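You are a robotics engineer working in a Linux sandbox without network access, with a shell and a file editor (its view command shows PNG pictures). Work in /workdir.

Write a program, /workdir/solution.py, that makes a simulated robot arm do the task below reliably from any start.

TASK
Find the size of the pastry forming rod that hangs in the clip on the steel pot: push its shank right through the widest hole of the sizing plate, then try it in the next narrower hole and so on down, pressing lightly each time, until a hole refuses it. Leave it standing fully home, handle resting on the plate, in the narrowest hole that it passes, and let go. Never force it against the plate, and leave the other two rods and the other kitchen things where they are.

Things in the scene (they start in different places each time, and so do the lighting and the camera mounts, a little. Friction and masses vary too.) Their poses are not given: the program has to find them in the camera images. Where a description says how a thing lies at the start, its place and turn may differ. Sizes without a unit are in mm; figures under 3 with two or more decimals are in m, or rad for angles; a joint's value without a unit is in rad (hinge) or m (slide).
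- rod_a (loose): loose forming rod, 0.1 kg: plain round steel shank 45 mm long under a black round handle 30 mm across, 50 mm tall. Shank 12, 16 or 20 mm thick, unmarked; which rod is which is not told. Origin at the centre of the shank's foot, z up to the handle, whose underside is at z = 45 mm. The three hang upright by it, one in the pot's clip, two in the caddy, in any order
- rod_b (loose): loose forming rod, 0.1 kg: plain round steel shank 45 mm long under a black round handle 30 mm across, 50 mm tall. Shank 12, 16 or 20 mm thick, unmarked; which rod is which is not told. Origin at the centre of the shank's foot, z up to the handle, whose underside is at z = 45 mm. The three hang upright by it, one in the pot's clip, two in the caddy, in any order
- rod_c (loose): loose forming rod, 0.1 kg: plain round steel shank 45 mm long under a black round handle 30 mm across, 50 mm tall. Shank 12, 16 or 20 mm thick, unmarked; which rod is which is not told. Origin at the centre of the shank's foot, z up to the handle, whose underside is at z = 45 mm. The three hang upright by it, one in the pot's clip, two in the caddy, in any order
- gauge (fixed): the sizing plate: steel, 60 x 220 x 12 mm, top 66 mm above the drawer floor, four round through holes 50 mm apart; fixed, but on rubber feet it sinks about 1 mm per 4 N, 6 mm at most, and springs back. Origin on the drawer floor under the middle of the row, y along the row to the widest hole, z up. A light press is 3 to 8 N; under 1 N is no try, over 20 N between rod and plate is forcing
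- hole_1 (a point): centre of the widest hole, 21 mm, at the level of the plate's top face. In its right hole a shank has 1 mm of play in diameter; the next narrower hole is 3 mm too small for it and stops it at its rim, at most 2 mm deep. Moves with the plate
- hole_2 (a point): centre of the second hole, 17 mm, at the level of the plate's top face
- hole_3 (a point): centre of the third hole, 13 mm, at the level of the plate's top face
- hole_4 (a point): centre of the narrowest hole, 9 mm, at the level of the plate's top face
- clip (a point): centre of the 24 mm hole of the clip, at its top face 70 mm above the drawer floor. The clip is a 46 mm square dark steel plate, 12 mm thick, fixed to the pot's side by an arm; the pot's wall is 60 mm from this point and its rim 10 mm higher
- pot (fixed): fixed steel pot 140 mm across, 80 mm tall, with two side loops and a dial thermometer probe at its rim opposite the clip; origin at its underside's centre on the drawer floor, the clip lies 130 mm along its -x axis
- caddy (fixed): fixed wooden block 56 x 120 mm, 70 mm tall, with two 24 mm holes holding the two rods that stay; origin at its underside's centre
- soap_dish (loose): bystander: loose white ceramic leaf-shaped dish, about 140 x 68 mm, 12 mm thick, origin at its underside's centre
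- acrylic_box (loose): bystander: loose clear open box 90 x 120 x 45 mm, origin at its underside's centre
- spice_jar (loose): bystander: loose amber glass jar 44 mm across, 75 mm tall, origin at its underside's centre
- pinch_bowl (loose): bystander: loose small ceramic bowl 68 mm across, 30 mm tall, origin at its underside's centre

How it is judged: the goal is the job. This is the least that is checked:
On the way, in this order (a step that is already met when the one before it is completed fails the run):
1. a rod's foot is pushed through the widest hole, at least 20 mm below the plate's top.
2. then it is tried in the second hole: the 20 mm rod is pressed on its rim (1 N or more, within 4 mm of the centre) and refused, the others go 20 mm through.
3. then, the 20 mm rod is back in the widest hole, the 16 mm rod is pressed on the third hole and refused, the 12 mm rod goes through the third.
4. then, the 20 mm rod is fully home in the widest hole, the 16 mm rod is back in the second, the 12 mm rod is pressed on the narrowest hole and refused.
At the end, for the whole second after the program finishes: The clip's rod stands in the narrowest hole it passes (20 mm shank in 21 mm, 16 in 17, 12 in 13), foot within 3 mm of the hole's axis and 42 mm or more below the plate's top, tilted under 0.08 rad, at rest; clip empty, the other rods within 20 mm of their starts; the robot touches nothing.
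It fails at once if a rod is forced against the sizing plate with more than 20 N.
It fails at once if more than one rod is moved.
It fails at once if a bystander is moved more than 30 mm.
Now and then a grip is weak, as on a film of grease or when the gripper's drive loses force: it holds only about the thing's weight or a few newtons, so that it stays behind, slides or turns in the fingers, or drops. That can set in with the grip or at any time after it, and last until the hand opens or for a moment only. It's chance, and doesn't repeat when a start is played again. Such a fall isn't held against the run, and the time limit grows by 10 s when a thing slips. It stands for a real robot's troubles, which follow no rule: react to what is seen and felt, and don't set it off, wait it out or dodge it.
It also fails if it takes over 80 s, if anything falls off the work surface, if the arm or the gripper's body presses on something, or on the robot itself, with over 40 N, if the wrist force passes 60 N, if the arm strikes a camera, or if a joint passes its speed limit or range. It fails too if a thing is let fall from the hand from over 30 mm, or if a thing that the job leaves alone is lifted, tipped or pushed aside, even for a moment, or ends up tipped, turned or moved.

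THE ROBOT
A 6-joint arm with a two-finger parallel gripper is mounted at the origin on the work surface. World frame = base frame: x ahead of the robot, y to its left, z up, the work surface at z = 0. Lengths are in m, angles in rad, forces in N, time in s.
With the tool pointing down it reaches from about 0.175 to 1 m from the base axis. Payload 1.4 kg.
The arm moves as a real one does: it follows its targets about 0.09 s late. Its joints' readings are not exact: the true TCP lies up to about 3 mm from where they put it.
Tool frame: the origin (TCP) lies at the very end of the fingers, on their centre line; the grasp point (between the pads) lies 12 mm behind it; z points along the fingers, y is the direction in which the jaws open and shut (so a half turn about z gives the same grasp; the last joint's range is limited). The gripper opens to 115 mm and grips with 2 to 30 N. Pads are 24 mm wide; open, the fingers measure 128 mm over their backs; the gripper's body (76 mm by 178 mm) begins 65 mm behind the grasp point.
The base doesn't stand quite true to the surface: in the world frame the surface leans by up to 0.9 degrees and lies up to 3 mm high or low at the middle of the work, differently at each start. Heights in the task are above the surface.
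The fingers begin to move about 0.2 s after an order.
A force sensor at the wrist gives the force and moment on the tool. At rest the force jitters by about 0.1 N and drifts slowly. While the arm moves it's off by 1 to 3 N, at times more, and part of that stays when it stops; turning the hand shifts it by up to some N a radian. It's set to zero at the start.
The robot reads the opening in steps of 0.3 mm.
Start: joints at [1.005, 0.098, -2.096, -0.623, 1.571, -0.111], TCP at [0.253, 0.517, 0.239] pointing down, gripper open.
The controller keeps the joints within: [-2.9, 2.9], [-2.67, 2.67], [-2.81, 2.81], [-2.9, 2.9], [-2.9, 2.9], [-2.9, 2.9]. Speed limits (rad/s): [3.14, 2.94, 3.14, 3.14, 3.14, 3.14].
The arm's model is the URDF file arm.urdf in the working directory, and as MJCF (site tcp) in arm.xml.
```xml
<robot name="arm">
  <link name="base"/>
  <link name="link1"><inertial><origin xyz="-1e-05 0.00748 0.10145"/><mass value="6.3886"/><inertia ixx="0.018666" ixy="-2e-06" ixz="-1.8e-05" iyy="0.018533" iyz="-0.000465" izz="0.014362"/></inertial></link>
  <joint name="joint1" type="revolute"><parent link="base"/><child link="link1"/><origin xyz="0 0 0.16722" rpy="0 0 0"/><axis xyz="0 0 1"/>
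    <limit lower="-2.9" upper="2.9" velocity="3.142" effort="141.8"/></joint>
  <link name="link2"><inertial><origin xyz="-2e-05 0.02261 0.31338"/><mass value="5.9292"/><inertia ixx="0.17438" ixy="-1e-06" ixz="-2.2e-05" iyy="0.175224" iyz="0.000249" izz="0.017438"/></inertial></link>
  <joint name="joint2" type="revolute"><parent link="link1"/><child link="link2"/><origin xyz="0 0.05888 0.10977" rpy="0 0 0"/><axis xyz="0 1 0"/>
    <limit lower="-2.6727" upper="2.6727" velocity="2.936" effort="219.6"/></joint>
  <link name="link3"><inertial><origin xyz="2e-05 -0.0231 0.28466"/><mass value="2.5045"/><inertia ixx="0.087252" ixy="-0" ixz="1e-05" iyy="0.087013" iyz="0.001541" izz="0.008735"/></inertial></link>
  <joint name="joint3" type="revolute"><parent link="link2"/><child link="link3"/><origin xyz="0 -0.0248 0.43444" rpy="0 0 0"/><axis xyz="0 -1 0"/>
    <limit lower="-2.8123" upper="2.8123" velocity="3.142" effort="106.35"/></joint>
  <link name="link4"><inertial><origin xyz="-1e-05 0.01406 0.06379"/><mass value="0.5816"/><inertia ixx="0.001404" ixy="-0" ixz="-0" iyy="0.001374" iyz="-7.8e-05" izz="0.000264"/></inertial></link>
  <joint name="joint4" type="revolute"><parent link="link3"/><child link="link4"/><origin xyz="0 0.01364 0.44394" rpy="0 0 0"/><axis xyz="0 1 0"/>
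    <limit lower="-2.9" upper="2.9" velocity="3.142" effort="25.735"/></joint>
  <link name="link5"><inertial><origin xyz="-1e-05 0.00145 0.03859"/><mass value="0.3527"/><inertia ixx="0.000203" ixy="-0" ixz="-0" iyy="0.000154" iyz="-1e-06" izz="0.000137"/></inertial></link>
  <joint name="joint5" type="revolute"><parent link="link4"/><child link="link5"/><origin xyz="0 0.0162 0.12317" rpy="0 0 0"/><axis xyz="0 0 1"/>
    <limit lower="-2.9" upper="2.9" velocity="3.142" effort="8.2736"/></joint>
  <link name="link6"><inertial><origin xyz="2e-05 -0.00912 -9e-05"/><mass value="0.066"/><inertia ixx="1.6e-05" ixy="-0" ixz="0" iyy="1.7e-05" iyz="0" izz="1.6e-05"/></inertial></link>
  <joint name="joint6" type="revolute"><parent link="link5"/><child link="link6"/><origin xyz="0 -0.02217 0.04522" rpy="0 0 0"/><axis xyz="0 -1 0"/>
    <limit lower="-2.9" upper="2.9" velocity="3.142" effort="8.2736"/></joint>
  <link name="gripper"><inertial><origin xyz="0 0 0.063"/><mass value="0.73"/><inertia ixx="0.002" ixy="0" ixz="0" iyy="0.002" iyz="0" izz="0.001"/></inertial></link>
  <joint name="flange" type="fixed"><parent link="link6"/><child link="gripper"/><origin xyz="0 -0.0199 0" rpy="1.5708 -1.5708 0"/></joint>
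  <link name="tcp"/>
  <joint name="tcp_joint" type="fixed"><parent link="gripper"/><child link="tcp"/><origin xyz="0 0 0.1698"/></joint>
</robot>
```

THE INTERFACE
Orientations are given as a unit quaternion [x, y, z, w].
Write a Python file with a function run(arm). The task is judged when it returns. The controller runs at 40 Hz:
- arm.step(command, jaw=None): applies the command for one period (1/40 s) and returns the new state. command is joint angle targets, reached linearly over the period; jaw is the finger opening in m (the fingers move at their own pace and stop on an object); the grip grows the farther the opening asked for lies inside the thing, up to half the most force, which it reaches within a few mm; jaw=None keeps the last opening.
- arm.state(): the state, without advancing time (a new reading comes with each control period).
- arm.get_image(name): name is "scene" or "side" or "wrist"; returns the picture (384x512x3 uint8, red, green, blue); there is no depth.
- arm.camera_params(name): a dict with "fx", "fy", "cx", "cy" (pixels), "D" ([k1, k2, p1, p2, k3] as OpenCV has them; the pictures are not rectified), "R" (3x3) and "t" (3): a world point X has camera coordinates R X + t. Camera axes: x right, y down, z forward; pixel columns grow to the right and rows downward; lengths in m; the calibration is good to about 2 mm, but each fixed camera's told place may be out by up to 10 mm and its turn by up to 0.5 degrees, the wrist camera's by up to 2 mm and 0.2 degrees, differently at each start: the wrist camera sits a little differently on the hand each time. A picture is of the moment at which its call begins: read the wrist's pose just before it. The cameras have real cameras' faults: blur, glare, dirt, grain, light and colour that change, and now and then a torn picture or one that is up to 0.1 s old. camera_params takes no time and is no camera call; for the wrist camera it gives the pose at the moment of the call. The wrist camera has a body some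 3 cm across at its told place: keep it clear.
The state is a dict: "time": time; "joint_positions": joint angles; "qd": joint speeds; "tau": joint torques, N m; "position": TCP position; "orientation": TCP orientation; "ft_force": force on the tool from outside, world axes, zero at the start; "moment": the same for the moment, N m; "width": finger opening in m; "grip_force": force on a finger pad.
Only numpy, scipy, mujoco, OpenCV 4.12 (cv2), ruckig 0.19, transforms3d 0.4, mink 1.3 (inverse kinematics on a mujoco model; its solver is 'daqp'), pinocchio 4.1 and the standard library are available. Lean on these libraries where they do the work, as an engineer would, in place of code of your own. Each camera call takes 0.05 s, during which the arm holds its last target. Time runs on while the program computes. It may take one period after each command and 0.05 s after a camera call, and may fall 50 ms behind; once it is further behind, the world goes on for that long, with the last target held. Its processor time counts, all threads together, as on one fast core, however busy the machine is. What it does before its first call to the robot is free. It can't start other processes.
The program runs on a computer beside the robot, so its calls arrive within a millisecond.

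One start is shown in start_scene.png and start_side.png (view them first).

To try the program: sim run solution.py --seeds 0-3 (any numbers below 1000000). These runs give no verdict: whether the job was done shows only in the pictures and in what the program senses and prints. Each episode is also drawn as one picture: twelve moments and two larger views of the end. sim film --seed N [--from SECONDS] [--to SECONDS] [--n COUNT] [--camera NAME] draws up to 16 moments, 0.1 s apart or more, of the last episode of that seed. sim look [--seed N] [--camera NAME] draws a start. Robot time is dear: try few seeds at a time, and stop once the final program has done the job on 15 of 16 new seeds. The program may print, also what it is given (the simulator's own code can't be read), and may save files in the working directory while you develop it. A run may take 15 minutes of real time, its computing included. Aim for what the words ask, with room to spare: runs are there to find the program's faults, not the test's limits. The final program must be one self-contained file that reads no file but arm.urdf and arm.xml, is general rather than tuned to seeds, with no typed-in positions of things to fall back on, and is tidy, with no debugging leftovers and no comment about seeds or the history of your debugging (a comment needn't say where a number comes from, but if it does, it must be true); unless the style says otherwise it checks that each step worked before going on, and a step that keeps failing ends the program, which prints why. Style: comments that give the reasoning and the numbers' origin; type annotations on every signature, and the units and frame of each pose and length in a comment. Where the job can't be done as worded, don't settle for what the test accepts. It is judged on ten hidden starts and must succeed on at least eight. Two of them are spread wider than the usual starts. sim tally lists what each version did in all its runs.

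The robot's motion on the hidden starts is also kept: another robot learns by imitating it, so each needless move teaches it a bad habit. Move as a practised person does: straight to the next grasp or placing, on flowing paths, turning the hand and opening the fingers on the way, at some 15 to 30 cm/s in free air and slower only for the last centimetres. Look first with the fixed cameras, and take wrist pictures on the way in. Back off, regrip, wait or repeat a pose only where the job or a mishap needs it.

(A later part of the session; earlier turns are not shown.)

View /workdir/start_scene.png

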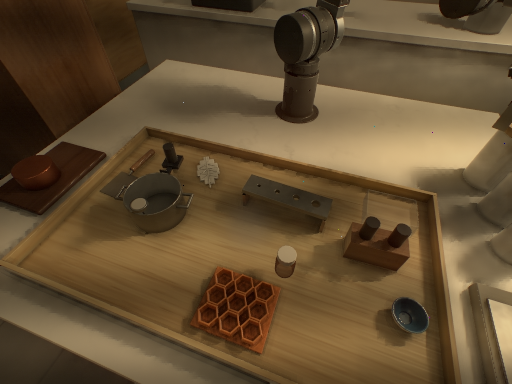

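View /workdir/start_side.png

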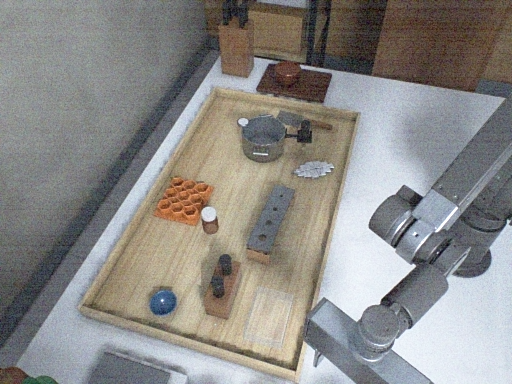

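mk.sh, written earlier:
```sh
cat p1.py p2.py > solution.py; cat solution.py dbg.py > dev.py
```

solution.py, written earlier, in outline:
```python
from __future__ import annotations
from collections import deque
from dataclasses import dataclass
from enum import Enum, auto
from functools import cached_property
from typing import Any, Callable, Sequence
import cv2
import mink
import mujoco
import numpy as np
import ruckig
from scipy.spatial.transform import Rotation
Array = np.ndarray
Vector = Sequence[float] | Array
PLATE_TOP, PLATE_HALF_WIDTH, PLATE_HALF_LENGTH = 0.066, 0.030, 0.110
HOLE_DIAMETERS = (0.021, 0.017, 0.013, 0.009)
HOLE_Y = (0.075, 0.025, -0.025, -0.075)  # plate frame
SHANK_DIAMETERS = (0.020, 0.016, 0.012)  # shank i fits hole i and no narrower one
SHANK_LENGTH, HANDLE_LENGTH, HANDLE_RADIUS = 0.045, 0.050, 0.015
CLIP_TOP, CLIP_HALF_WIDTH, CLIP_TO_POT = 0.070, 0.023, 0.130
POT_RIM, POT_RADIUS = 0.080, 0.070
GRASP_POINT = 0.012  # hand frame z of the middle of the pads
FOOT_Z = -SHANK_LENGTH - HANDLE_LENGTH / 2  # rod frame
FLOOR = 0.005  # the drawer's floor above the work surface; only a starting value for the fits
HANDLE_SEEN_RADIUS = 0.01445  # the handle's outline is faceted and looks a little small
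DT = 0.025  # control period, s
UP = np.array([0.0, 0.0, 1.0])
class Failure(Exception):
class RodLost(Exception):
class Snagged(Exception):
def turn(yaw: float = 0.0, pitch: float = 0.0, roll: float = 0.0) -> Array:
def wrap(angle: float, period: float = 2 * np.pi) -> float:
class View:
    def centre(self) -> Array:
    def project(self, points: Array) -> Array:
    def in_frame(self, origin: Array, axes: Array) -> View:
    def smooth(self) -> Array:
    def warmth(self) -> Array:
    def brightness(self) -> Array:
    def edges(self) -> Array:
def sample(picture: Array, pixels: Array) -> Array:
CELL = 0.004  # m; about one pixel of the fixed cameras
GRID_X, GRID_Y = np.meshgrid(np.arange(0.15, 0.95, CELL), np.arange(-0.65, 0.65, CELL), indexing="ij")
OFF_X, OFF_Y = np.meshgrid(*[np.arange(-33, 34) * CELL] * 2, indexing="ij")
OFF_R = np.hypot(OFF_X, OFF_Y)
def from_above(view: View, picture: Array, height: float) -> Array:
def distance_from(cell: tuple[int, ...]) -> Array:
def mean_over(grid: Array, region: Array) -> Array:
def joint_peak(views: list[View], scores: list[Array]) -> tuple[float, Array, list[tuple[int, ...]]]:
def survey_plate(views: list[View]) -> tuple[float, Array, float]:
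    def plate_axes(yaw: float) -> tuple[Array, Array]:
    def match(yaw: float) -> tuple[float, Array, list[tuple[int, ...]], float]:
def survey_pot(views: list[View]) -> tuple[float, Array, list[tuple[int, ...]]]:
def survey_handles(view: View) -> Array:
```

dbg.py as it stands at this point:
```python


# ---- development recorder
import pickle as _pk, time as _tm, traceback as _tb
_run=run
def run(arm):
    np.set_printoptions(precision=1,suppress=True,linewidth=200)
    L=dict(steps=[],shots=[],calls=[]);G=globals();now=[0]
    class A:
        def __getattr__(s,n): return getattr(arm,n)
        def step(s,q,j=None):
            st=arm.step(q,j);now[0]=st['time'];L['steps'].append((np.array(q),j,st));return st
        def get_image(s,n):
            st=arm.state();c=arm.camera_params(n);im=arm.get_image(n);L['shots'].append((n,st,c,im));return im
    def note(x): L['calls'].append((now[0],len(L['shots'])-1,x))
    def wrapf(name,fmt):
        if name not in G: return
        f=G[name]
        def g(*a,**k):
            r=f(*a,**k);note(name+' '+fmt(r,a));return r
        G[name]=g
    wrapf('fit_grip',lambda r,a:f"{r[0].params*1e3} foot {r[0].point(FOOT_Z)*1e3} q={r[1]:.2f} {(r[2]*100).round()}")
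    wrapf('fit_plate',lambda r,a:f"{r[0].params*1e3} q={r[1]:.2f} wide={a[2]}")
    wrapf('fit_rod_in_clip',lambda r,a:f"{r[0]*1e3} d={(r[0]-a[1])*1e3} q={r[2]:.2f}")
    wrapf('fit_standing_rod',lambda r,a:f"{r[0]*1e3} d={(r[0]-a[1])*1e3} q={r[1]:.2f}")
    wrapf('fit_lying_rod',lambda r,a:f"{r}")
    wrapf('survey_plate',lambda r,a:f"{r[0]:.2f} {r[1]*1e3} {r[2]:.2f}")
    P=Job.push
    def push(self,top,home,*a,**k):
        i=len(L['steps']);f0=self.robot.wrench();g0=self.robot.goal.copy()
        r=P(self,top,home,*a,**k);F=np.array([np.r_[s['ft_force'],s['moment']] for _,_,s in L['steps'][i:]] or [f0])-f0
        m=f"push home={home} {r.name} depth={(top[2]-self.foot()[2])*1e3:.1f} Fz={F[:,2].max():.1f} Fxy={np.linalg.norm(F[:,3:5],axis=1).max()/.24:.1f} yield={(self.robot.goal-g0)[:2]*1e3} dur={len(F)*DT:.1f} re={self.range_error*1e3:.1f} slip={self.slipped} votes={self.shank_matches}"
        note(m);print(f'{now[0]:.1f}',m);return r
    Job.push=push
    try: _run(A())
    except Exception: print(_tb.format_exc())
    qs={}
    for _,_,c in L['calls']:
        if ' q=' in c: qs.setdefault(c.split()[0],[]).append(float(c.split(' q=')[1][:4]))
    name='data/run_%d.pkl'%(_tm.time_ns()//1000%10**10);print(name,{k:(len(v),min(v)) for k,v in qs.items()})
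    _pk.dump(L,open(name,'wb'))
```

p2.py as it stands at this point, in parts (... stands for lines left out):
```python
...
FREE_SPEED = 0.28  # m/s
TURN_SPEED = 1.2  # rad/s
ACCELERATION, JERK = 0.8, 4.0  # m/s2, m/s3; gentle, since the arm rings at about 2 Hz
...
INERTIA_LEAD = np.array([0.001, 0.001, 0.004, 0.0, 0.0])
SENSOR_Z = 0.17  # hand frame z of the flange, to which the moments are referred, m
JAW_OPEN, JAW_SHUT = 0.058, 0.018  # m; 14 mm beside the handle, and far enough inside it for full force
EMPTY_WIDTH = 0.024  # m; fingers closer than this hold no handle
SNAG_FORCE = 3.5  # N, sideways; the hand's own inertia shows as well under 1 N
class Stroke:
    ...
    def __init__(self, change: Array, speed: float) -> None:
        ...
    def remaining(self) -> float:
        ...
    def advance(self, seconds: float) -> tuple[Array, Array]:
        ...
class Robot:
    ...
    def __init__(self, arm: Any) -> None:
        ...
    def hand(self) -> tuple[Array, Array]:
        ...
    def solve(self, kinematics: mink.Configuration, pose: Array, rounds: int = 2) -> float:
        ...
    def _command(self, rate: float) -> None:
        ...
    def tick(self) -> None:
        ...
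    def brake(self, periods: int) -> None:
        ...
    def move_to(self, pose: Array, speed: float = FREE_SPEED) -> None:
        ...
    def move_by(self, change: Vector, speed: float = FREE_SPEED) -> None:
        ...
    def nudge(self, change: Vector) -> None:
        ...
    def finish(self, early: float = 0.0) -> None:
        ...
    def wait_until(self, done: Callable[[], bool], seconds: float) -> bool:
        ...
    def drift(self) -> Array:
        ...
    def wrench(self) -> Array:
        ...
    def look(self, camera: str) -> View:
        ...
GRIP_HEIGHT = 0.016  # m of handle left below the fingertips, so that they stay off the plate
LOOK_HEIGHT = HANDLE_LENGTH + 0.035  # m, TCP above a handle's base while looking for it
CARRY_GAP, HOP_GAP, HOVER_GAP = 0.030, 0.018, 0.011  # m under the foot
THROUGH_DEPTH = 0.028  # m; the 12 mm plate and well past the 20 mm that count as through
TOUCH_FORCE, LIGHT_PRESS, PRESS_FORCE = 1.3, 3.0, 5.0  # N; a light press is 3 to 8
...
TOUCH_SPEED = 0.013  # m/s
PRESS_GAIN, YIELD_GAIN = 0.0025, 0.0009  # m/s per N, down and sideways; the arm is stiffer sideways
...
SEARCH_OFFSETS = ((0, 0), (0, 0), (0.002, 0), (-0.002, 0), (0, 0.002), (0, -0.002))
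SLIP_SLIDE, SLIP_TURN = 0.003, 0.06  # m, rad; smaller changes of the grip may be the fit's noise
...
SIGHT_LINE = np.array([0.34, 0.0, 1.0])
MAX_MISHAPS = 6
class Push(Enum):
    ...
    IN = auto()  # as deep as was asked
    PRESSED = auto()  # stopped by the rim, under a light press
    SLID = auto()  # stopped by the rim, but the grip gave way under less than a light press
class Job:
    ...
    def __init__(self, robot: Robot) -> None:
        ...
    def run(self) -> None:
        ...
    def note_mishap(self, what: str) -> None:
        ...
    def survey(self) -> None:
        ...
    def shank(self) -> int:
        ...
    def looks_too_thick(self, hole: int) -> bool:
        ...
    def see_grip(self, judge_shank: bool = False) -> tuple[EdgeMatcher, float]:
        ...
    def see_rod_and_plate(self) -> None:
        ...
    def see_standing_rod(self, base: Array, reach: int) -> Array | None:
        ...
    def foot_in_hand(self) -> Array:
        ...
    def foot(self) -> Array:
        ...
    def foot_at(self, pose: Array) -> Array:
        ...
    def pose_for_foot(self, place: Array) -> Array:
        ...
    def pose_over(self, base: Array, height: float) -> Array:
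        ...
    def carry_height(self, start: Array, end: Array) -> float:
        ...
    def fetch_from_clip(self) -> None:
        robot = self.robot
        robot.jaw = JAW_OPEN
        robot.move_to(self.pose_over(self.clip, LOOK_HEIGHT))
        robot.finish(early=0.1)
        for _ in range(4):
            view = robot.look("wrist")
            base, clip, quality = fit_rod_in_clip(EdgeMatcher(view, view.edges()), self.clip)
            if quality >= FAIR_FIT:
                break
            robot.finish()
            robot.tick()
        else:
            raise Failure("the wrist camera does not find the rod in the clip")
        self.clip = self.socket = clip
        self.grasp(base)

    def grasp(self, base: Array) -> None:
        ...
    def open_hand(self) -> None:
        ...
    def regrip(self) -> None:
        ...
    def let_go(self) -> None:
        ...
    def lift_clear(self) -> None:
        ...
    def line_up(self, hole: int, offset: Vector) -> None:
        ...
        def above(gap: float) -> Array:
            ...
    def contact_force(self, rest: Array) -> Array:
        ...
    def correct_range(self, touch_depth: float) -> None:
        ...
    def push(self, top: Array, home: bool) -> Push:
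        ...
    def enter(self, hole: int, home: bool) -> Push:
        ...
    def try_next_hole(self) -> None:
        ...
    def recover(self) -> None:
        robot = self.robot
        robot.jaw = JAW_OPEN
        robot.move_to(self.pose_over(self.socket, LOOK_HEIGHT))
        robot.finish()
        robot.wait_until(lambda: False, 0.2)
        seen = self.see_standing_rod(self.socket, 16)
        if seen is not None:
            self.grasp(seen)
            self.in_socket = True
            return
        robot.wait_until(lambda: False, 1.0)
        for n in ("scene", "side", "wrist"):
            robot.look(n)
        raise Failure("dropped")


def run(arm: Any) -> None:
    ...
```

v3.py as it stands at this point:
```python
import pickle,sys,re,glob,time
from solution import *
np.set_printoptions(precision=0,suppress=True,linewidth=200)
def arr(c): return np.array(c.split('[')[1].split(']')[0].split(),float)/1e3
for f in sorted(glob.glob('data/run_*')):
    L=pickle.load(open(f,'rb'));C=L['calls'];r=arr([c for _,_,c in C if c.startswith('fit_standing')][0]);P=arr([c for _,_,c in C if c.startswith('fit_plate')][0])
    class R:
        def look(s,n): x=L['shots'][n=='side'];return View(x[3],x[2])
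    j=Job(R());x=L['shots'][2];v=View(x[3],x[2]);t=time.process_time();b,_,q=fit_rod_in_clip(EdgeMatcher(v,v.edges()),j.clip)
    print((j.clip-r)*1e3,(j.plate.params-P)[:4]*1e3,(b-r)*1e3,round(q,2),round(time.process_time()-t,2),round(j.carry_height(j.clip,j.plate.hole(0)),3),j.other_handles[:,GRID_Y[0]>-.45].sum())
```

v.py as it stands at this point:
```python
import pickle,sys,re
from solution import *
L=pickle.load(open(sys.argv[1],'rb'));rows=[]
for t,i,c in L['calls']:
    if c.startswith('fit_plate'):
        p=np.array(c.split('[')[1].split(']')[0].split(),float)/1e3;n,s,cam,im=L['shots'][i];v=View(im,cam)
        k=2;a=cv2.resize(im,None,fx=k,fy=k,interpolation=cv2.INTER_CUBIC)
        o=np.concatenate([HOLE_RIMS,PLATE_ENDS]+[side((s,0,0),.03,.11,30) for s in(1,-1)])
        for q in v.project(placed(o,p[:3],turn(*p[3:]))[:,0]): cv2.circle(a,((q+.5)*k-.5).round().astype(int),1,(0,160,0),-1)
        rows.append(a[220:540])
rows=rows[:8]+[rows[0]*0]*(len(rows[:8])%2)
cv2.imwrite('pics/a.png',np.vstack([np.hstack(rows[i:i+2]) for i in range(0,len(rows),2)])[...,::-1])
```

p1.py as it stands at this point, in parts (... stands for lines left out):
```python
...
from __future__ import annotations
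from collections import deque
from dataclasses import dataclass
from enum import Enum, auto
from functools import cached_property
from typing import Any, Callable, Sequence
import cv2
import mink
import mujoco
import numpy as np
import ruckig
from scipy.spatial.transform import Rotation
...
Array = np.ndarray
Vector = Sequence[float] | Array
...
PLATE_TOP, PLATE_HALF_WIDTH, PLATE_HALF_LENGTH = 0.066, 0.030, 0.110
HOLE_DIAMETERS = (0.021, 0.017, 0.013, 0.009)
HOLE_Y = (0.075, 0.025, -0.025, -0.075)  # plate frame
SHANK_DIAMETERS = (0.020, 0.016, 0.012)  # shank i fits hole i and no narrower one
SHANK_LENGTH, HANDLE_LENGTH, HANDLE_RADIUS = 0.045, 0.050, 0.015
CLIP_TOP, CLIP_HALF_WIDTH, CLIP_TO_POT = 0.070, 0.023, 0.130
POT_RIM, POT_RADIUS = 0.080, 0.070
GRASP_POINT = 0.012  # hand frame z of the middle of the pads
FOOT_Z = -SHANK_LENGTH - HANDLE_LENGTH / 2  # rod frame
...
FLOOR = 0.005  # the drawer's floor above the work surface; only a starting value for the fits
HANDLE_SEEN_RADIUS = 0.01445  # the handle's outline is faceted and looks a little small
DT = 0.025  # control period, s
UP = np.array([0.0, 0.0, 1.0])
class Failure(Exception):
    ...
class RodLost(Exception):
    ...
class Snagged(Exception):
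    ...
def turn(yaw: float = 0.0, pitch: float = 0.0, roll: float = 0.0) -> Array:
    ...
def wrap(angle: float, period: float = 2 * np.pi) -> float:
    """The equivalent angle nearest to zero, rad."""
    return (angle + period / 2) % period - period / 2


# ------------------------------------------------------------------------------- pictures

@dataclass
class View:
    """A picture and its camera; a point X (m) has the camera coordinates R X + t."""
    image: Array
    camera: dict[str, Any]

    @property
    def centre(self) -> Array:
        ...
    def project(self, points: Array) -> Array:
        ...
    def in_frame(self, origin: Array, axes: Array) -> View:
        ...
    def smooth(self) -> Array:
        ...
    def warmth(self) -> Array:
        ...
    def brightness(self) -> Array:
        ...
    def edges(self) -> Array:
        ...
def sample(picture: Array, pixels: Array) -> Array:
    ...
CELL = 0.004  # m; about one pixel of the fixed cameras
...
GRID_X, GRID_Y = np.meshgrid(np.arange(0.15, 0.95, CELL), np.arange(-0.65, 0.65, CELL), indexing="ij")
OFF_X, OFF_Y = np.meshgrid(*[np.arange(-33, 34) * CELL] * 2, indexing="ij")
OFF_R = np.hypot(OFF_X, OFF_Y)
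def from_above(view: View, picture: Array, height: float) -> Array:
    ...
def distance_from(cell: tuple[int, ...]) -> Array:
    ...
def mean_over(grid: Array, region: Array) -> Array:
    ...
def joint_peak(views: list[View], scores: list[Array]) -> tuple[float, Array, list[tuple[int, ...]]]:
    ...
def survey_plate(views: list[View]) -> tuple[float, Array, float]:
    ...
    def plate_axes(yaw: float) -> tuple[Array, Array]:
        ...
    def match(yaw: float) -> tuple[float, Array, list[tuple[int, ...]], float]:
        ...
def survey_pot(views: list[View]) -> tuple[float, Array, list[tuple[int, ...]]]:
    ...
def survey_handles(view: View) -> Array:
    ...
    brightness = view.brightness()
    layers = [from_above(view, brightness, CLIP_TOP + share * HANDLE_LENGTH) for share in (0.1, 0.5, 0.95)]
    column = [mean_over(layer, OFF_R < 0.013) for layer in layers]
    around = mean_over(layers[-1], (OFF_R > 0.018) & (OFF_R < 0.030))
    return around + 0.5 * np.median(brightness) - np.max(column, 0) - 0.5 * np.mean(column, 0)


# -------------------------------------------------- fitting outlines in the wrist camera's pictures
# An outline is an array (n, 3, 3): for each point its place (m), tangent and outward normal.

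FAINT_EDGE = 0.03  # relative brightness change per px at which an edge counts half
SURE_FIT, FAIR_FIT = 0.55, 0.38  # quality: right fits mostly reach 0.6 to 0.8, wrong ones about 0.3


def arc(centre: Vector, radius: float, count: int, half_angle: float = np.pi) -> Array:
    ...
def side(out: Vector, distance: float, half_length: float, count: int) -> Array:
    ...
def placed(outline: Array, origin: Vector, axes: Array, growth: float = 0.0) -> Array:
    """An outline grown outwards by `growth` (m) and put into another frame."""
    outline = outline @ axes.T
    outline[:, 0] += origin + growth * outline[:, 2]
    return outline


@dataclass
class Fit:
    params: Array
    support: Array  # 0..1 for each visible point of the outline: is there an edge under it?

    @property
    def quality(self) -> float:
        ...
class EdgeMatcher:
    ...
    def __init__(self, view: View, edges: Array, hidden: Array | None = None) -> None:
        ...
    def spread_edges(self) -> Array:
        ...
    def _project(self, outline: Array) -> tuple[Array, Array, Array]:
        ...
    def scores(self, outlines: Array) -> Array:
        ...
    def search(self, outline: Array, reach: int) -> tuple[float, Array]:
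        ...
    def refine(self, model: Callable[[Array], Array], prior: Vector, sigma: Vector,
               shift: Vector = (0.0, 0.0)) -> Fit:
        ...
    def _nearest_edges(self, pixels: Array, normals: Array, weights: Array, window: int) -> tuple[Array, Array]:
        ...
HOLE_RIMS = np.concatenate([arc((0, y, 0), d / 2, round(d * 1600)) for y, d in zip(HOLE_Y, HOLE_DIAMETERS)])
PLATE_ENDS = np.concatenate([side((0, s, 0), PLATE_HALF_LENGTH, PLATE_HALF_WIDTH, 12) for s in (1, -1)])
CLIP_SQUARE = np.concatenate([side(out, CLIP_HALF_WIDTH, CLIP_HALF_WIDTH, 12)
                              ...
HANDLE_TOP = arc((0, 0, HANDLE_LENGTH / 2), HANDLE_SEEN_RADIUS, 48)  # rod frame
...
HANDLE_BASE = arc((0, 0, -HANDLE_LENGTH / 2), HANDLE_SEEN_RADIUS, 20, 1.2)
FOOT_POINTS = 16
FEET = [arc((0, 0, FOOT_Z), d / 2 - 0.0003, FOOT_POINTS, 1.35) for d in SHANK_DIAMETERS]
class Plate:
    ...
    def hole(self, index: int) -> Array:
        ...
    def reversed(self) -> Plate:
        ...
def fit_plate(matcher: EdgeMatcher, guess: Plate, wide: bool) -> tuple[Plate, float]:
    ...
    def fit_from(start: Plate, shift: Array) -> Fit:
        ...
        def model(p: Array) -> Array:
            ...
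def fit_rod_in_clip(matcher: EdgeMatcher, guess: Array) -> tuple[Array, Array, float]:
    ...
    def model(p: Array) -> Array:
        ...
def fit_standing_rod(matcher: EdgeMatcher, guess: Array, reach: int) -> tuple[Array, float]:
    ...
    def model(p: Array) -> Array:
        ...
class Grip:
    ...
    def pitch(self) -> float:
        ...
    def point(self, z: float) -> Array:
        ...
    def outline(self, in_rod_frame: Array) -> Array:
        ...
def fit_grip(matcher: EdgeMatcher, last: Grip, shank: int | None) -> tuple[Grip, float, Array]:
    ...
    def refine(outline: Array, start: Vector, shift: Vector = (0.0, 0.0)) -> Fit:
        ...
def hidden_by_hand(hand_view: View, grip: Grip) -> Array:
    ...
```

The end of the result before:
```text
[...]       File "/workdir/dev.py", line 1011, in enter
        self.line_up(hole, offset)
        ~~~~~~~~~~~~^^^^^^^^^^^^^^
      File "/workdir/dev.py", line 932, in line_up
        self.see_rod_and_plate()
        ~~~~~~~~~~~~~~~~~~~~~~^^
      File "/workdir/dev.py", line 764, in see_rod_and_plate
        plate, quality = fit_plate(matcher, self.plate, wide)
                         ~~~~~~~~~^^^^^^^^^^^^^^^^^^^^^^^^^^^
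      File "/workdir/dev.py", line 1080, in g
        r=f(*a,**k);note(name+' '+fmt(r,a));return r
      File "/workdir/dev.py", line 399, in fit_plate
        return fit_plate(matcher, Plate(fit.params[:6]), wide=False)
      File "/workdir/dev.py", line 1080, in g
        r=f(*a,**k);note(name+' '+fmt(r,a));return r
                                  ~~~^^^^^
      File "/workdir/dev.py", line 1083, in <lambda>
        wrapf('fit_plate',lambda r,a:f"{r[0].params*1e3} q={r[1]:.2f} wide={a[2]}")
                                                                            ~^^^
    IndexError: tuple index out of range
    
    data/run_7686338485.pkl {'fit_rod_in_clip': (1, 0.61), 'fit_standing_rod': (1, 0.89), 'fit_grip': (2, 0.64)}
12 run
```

```bash
cd /workdir; mkdir -p data/short; mv data/run_76[4-8]*.pkl data/short/; sed -i 's/ wide={a\[2\]}//' dbg.py; cat > go.sh <<'E'
sim run ${2:-dev.py} --seeds $1 | grep -v drawn | sed 's/peaks.*limit)://; s/ votes.*//; s/fit_//g' | grep -v printed
E
sh mk.sh; sh go.sh 11-14
```

```text
seed 11: ran (24.46 s, 0.41 s of it while the program computed)
   {'wrist_N': 4.97, 'joint_speed': 0.21}
    9.6 push home=False IN depth=26.3 Fz=0.7 Fxy=0.1 yield=[0. 0.] dur=1.6 re=0.0 slip=False
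    12.6 push home=False IN depth=26.2 Fz=0.7 Fxy=0.1 yield=[0. 0.] dur=1.6 re=0.0 slip=False
    15.7 push home=False IN depth=26.9 Fz=0.3 Fxy=0.8 yield=[-0.1  0. ] dur=1.6 re=0.0 slip=False
    18.3 push home=False PRESSED depth=1.9 Fz=5.9 Fxy=0.9 yield=[-0.3  0.1] dur=1.1 re=0.7 slip=False
    21.9 push home=True IN depth=45.7 Fz=1.6 Fxy=0.4 yield=[-0.  0.] dur=2.3 re=0.7 slip=False
    The shank is 12 mm; the rod stands in the 13 mm hole.
    data/run_7752804696.pkl {'rod_in_clip': (1, 0.65), 'standing_rod': (2, 0.87), 'grip': (11, 0.68), 'plate': (7, 0.78)}
seed 12: ran (18.93 s, 0.33 s of it while the program computed)
   {'wrist_N': 5.66, 'joint_speed': 0.23}
    10.2 push home=False IN depth=26.9 Fz=0.7 Fxy=0.1 yield=[0. 0.] dur=1.6 re=0.0 slip=False
    12.7 push home=False PRESSED depth=2.0 Fz=6.5 Fxy=1.5 yield=[ 0.5 -0.2] dur=0.9 re=-2.1 slip=False
    16.4 push home=True IN depth=45.5 Fz=2.3 Fxy=0.6 yield=[-0.1  0. ] dur=2.3 re=-2.1 slip=False
    The shank is 20 mm; the rod stands in the 21 mm hole.
    data/run_7742842326.pkl {'rod_in_clip': (1, 0.67), 'standing_rod': (2, 0.7), 'grip': (7, 0.6), 'plate': (5, 0.79)}
seed 13: ran (21.97 s, 0.42 s of it while the program computed)
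   {'wrist_N': 6.47, 'joint_speed': 0.22}
    9.9 push home=False IN depth=26.1 Fz=0.9 Fxy=0.1 yield=[0. 0.] dur=1.6 re=0.0 slip=False
    13.1 push home=False IN depth=26.0 Fz=0.7 Fxy=0.8 yield=[-0.1  0. ] dur=1.6 re=0.0 slip=False
    15.8 push home=False PRESSED depth=2.3 Fz=6.0 Fxy=1.1 yield=[-0.2  0. ] dur=1.1 re=0.0 slip=False
    19.4 push home=True IN depth=46.0 Fz=2.3 Fxy=2.1 yield=[-0.5  0. ] dur=2.3 re=0.0 slip=False
    The shank is 16 mm; the rod stands in the 17 mm hole.
    data/run_7749193537.pkl {'rod_in_clip': (1, 0.64), 'standing_rod': (2, 0.77), 'grip': (9, 0.63), 'plate': (6, 0.75)}
seed 14: ran (18.97 s, 0.34 s of it while the program computed)
   {'wrist_N': 5.24, 'joint_speed': 0.22}
    10.2 push home=False IN depth=27.1 Fz=0.7 Fxy=0.2 yield=[-0.  0.] dur=1.6 re=0.0 slip=False
    12.6 push home=False PRESSED depth=2.1 Fz=6.3 Fxy=1.2 yield=[0.4 0.2] dur=0.9 re=-1.7 slip=False
    16.4 push home=True IN depth=44.9 Fz=2.6 Fxy=0.7 yield=[-0.1 -0. ] dur=2.3 re=-1.7 slip=False
    The shank is 20 mm; the rod stands in the 21 mm hole.
    data/run_7741767696.pkl {'rod_in_clip': (1, 0.64), 'standing_rod': (2, 0.75), 'grip': (7, 0.65), 'plate': (5, 0.78)}
4 run
```

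```bash
cd /workdir; python3 - <<'E'
s=open('dbg.py').read()
s=s.replace('''            st=arm.step(q,j);''','''            j=fault(j,now[0]);st=arm.step(q,j);''')
s=s.replace('''    class A:''','''    J=[None];F=dict(t=None,done=False,n={})
    I=Job.__init__
    def init(self,r): J[0]=self;I(self,r)
    Job.__init__=init
    if FAULT:
        meth,nth,delay,jaw,dur=FAULT;M=getattr(Job,meth);cnt=[0]
        def hooked(self,*a,**k):
            cnt[0]+=1
            if cnt[0]==nth: F['t']=now[0]+(delay if np.isscalar(delay) else np.random.uniform(*delay))
            return M(self,*a,**k)
        setattr(Job,meth,hooked)
    def fault(j,t):
        if F['t'] is None or F['done'] or t<F['t']: return j
        if j>0.04 or t>F['t']+FAULT[4]: F['done']=True;return j
        return FAULT[3]
    class A:''')
s=s.replace("_run=run\n","_run=run\nFAULT=None\n")
open('dbg.py','w').write(s)
s=open('p2.py').read()
s=s.replace('''        robot.wait_until(lambda: False, 1.0)
        for n in ("scene", "side", "wrist"):
            robot.look(n)
''','''        robot.move_to(np.array([*lost[:2], 0.24, self.yaw, 0.0]))
        robot.finish()
        for _ in range(3):
            robot.wait_until(lambda: False, 0.7)
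            for n in ("scene", "side", "wrist"):
                robot.look(n)
''').replace('''        robot.jaw = JAW_OPEN
        robot.move_to(self.pose_over(self.socket''','''        robot.jaw = JAW_OPEN
        lost = robot.pose.copy()
        robot.move_to(self.pose_over(self.socket''')
open('p2.py','w').write(s)
E
cat > fault.sh <<'E'
sh mk.sh; sed "s/^FAULT=None/FAULT=$2/" dev.py > devf.py; sh go.sh $1 devf.py
E
sh fault.sh 15-18 "('line_up',1,(0.1,1.3),0.033,0.5)"; python3 - <<'E'
import pickle,cv2,numpy as np,glob,os
rows=[]
for f in sorted(glob.glob('data/run_*'),key=os.path.getmtime)[-4:]:
    L=pickle.load(open(f,'rb'));S=L['shots']
    rows.append(np.hstack([S[i][3] for i in(-7,-1,-3,-2)]))
cv2.imwrite('pics/a.png',np.vstack(rows)[...,::-1])
E
```

View /workdir/pics/a.png

```text
seed 15: ran (15.93 s, 0.36 s of it while the program computed)
   {'wrist_N': 1.5, 'joint_speed': 0.24}
    8.0 s: the rod slipped out of the fingers
    Stopped: dropped.
    data/run_7870253501.pkl {'rod_in_clip': (1, 0.62), 'standing_rod': (3, 0.3), 'grip': (1, 0.7)}
seed 16: ran (15.77 s, 0.38 s of it while the program computed)
   {'wrist_N': 1.72, 'joint_speed': 0.24}
    8.2 s: the rod slipped out of the fingers
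    Stopped: dropped.
    data/run_7871122729.pkl {'rod_in_clip': (1, 0.66), 'standing_rod': (3, 0.25), 'grip': (1, 0.67)}
seed 17: ran (16.12 s, 0.62 s of it while the program computed)
   {'wrist_N': 1.41, 'joint_speed': 0.22}
    8.7 s: the rod slipped out of the fingers
    Stopped: dropped.
    data/run_7872489332.pkl {'rod_in_clip': (1, 0.62), 'standing_rod': (3, 0.31), 'grip': (2, 0.68), 'plate': (2, 0.67)}
seed 18: ran (16.5 s, 0.45 s of it while the program computed)
   {'wrist_N': 1.49, 'joint_speed': 0.23}
    8.5 s: the rod slipped out of the fingers
    Stopped: dropped.
    data/run_7872778680.pkl {'rod_in_clip': (1, 0.61), 'standing_rod': (3, 0.23), 'grip': (1, 0.67)}
4 run
```

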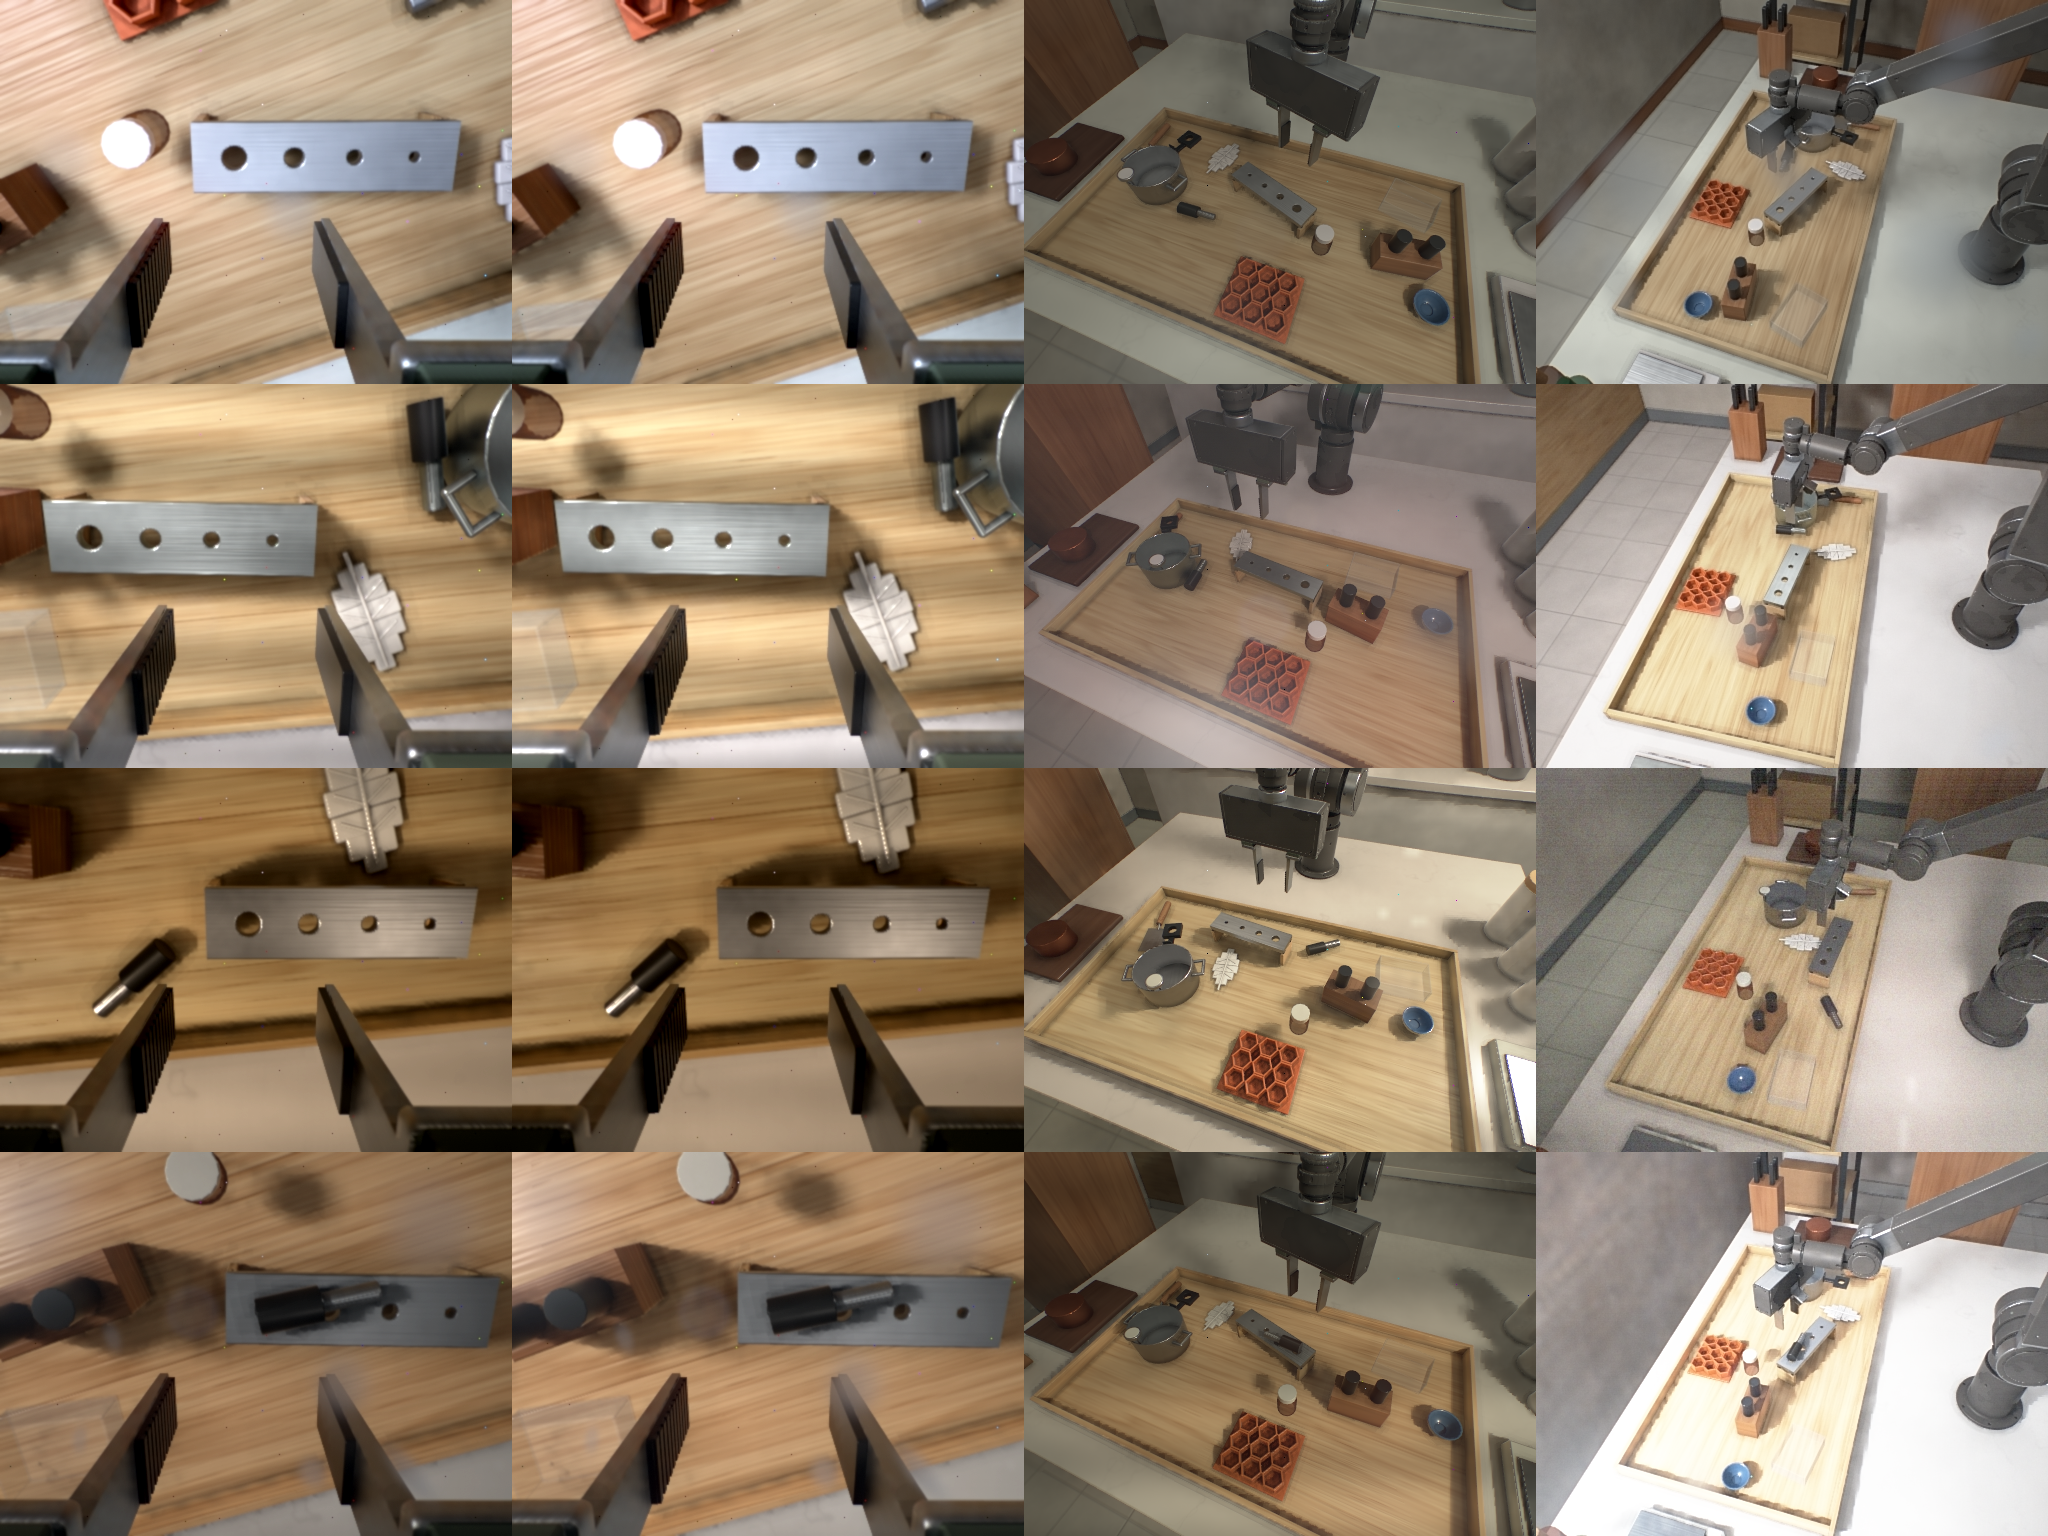

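```bash
cd /workdir; python3 - <<'E'
s=open('p1.py').read()
s=s.replace('''# -------------------------------------------------- fitting outlines''','''def survey_fallen_rod(before: list[View], after: list[View], around: Array) -> list[Array]:
    """Likely middles (world, m) of a handle that has fallen near a place, best first.

    It is a small patch that has turned dark; the arm and its shadow darken large areas.
    """
    changes = [old.brightness() - new.brightness() for old, new in zip(before, after)]
    nearby = np.hypot(GRID_X - around[0], GRID_Y - around[1]) < 0.35
    quarters = [(abs(OFF_R - 0.045) < 0.008) & (a * OFF_X > 0) & (b * OFF_Y > 0) for a in (1, -1) for b in (1, -1)]
    found = []
    for height in (HANDLE_RADIUS, PLATE_TOP + HANDLE_RADIUS):
        grids = [from_above(view, change, height) for view, change in zip(after, changes)]
        scores = [nearby * np.maximum(mean_over(g, OFF_R < 0.014) - np.max([mean_over(g, q) for q in quarters], 0), 0)
                  for g in grids]
        for _ in range(3):
            score, place, cells = joint_peak(after, scores)
            found.append((score, np.array([*place, FLOOR + height])))
            scores = [s * (distance_from(cell) > 0.06) for s, cell in zip(scores, cells)]
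    return [place for _, place in sorted(found, key=lambda f: -f[0])]


# -------------------------------------------------- fitting outlines''')
s=s.replace('''@dataclass
class Grip:''','''def fit_lying_rod(matcher: EdgeMatcher, guess: Array, shank: int) -> tuple[Array, float, float]:
    """Middle of the handle (world, m), yaw of the way from it to the foot, and the quality.

    Seen from nearly overhead the rod is two rectangles at the height of its axis.
    """
    half, radius = HANDLE_LENGTH / 2, SHANK_DIAMETERS[shank] / 2
    outline = np.concatenate(
        [side((0, s, 0), HANDLE_RADIUS, half, 16) for s in (1, -1)]
        + [side((s, 0, 0), half, HANDLE_RADIUS, 10) for s in (1, -1)]
        + [placed(side((0, s, 0), radius, SHANK_LENGTH / 2, 10), (half + SHANK_LENGTH / 2, 0, 0), np.eye(3))
           for s in (1, -1)]
        + [side((1, 0, 0), -FOOT_Z, radius, 6)])

    def model(p: Array) -> Array:
        return placed(outline, p[:3], turn(p[3]))

    starts = [np.array([*guess, yaw]) for yaw in np.radians(np.arange(-180, 180, 8))]
    found = [matcher.search(model(s)[::2], 45) for s in starts]
    fits = [matcher.refine(model, starts[i], (0.03, 0.03, 0.002, 0.1), found[i][1])
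            for i in np.argsort([score for score, _ in found])[-5:]]
    fit = max(fits, key=lambda f: f.quality)
    return fit.params[:3], float(fit.params[3]), fit.quality


@dataclass
class Grip:''')
open('p1.py','w').write(s)
E
sh mk.sh; cat > v3.py <<'E'
import pickle,sys,re,glob,time,os
from solution import *
np.set_printoptions(precision=0,suppress=True,linewidth=200)
for f in sorted(glob.glob('data/run_787*'),key=os.path.getmtime):
    L=pickle.load(open(f,'rb'));S=L['shots'];V=lambda i:View(S[i][3],S[i][2]);t=time.process_time()
    c=survey_fallen_rod([V(0),V(1)],[V(-3),V(-2)],S[-1][1]['position']);print(f,[x*1e3 for x in c],time.process_time()-t)
    v=V(-1)
    for x in c[:4]:
        t=time.process_time();p,y,q=fit_lying_rod(EdgeMatcher(v,v.edges()),x,1);print('  ',p*1e3,round(y,2),round(q,2),v.project(p),round(time.process_time()-t,2))
E
python3 v3.py
```

```text
data/run_7870253501.pkl [array([ 641., -178.,   20.]), array([348., -37.,  86.]), array([ 667., -142.,   86.]), array([ 630., -277.,   86.]), array([273., -61.,  20.]), array([290.,  51.,  20.])] 0.3151453590000002
   [ 651. -149.   20.] 2.31 0.26 [442. -24.] 0.16
   [386. -36.  86.] -1.37 0.32 [424. 316.] 0.25
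   [ 692. -123.   86.] 2.74 0.0 [437. -92.] 0.12
   [ 630. -277.   86.] 2.44 0.0 [680. -88.] 0.11
data/run_7871122729.pkl [array([ 604., -210.,   20.]), array([ 630., -168.,   86.]), array([ 688., -339.,   86.]), array([ 297., -241.,   86.]), array([ 256., -262.,   20.]), array([ 606., -396.,   20.])] 0.27505576200000004
   [ 606. -228.   23.] -3.08 0.54 [427.  47.] 0.28
   [ 606. -195.   86.] -2.84 0.3 [418.  48.] 0.23
   [ 688. -339.   86.] 2.44 0.0 [ 635. -105.] 0.13
   [ 334. -234.   86.] 0.88 0.18 [459. 353.] 0.2
data/run_7872489332.pkl [array([433.,  88.,  20.]), array([482.,  91.,  86.]), array([412., 103.,  86.]), array([ 184., -167.,   20.]), array([ 208., -156.,   86.]), array([152., -60.,  20.])] 0.27224813099999956
   [420.  94.  19.] 2.26 0.44 [143. 201.] 0.27
   [441.  68.  86.] 2.15 0.4 [149. 201.] 0.26
   [441.  68.  86.] 2.15 0.39 [149. 201.] 0.26
   [ 215. -178.   20.] -1.55 0.37 [419. 350.] 0.21
data/run_7872778680.pkl [array([542.,  39.,  86.]), array([510.,  21.,  20.]), array([241., -62.,  20.]), array([291., -36.,  86.]), array([265., -55.,  20.]), array([218.,  93.,  86.])] 0.2700637989999999
   [535.  33.  85.] 1.46 0.46 [288. 158.] 0.23
   [523.  14.  20.] -1.73 0.39 [305. 148.] 0.16
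   [237. -87.  19.] 1.22 0.48 [463. 359.] 0.16
   [312. -33.  86.] -1.78 0.33 [427. 361.] 0.12
```

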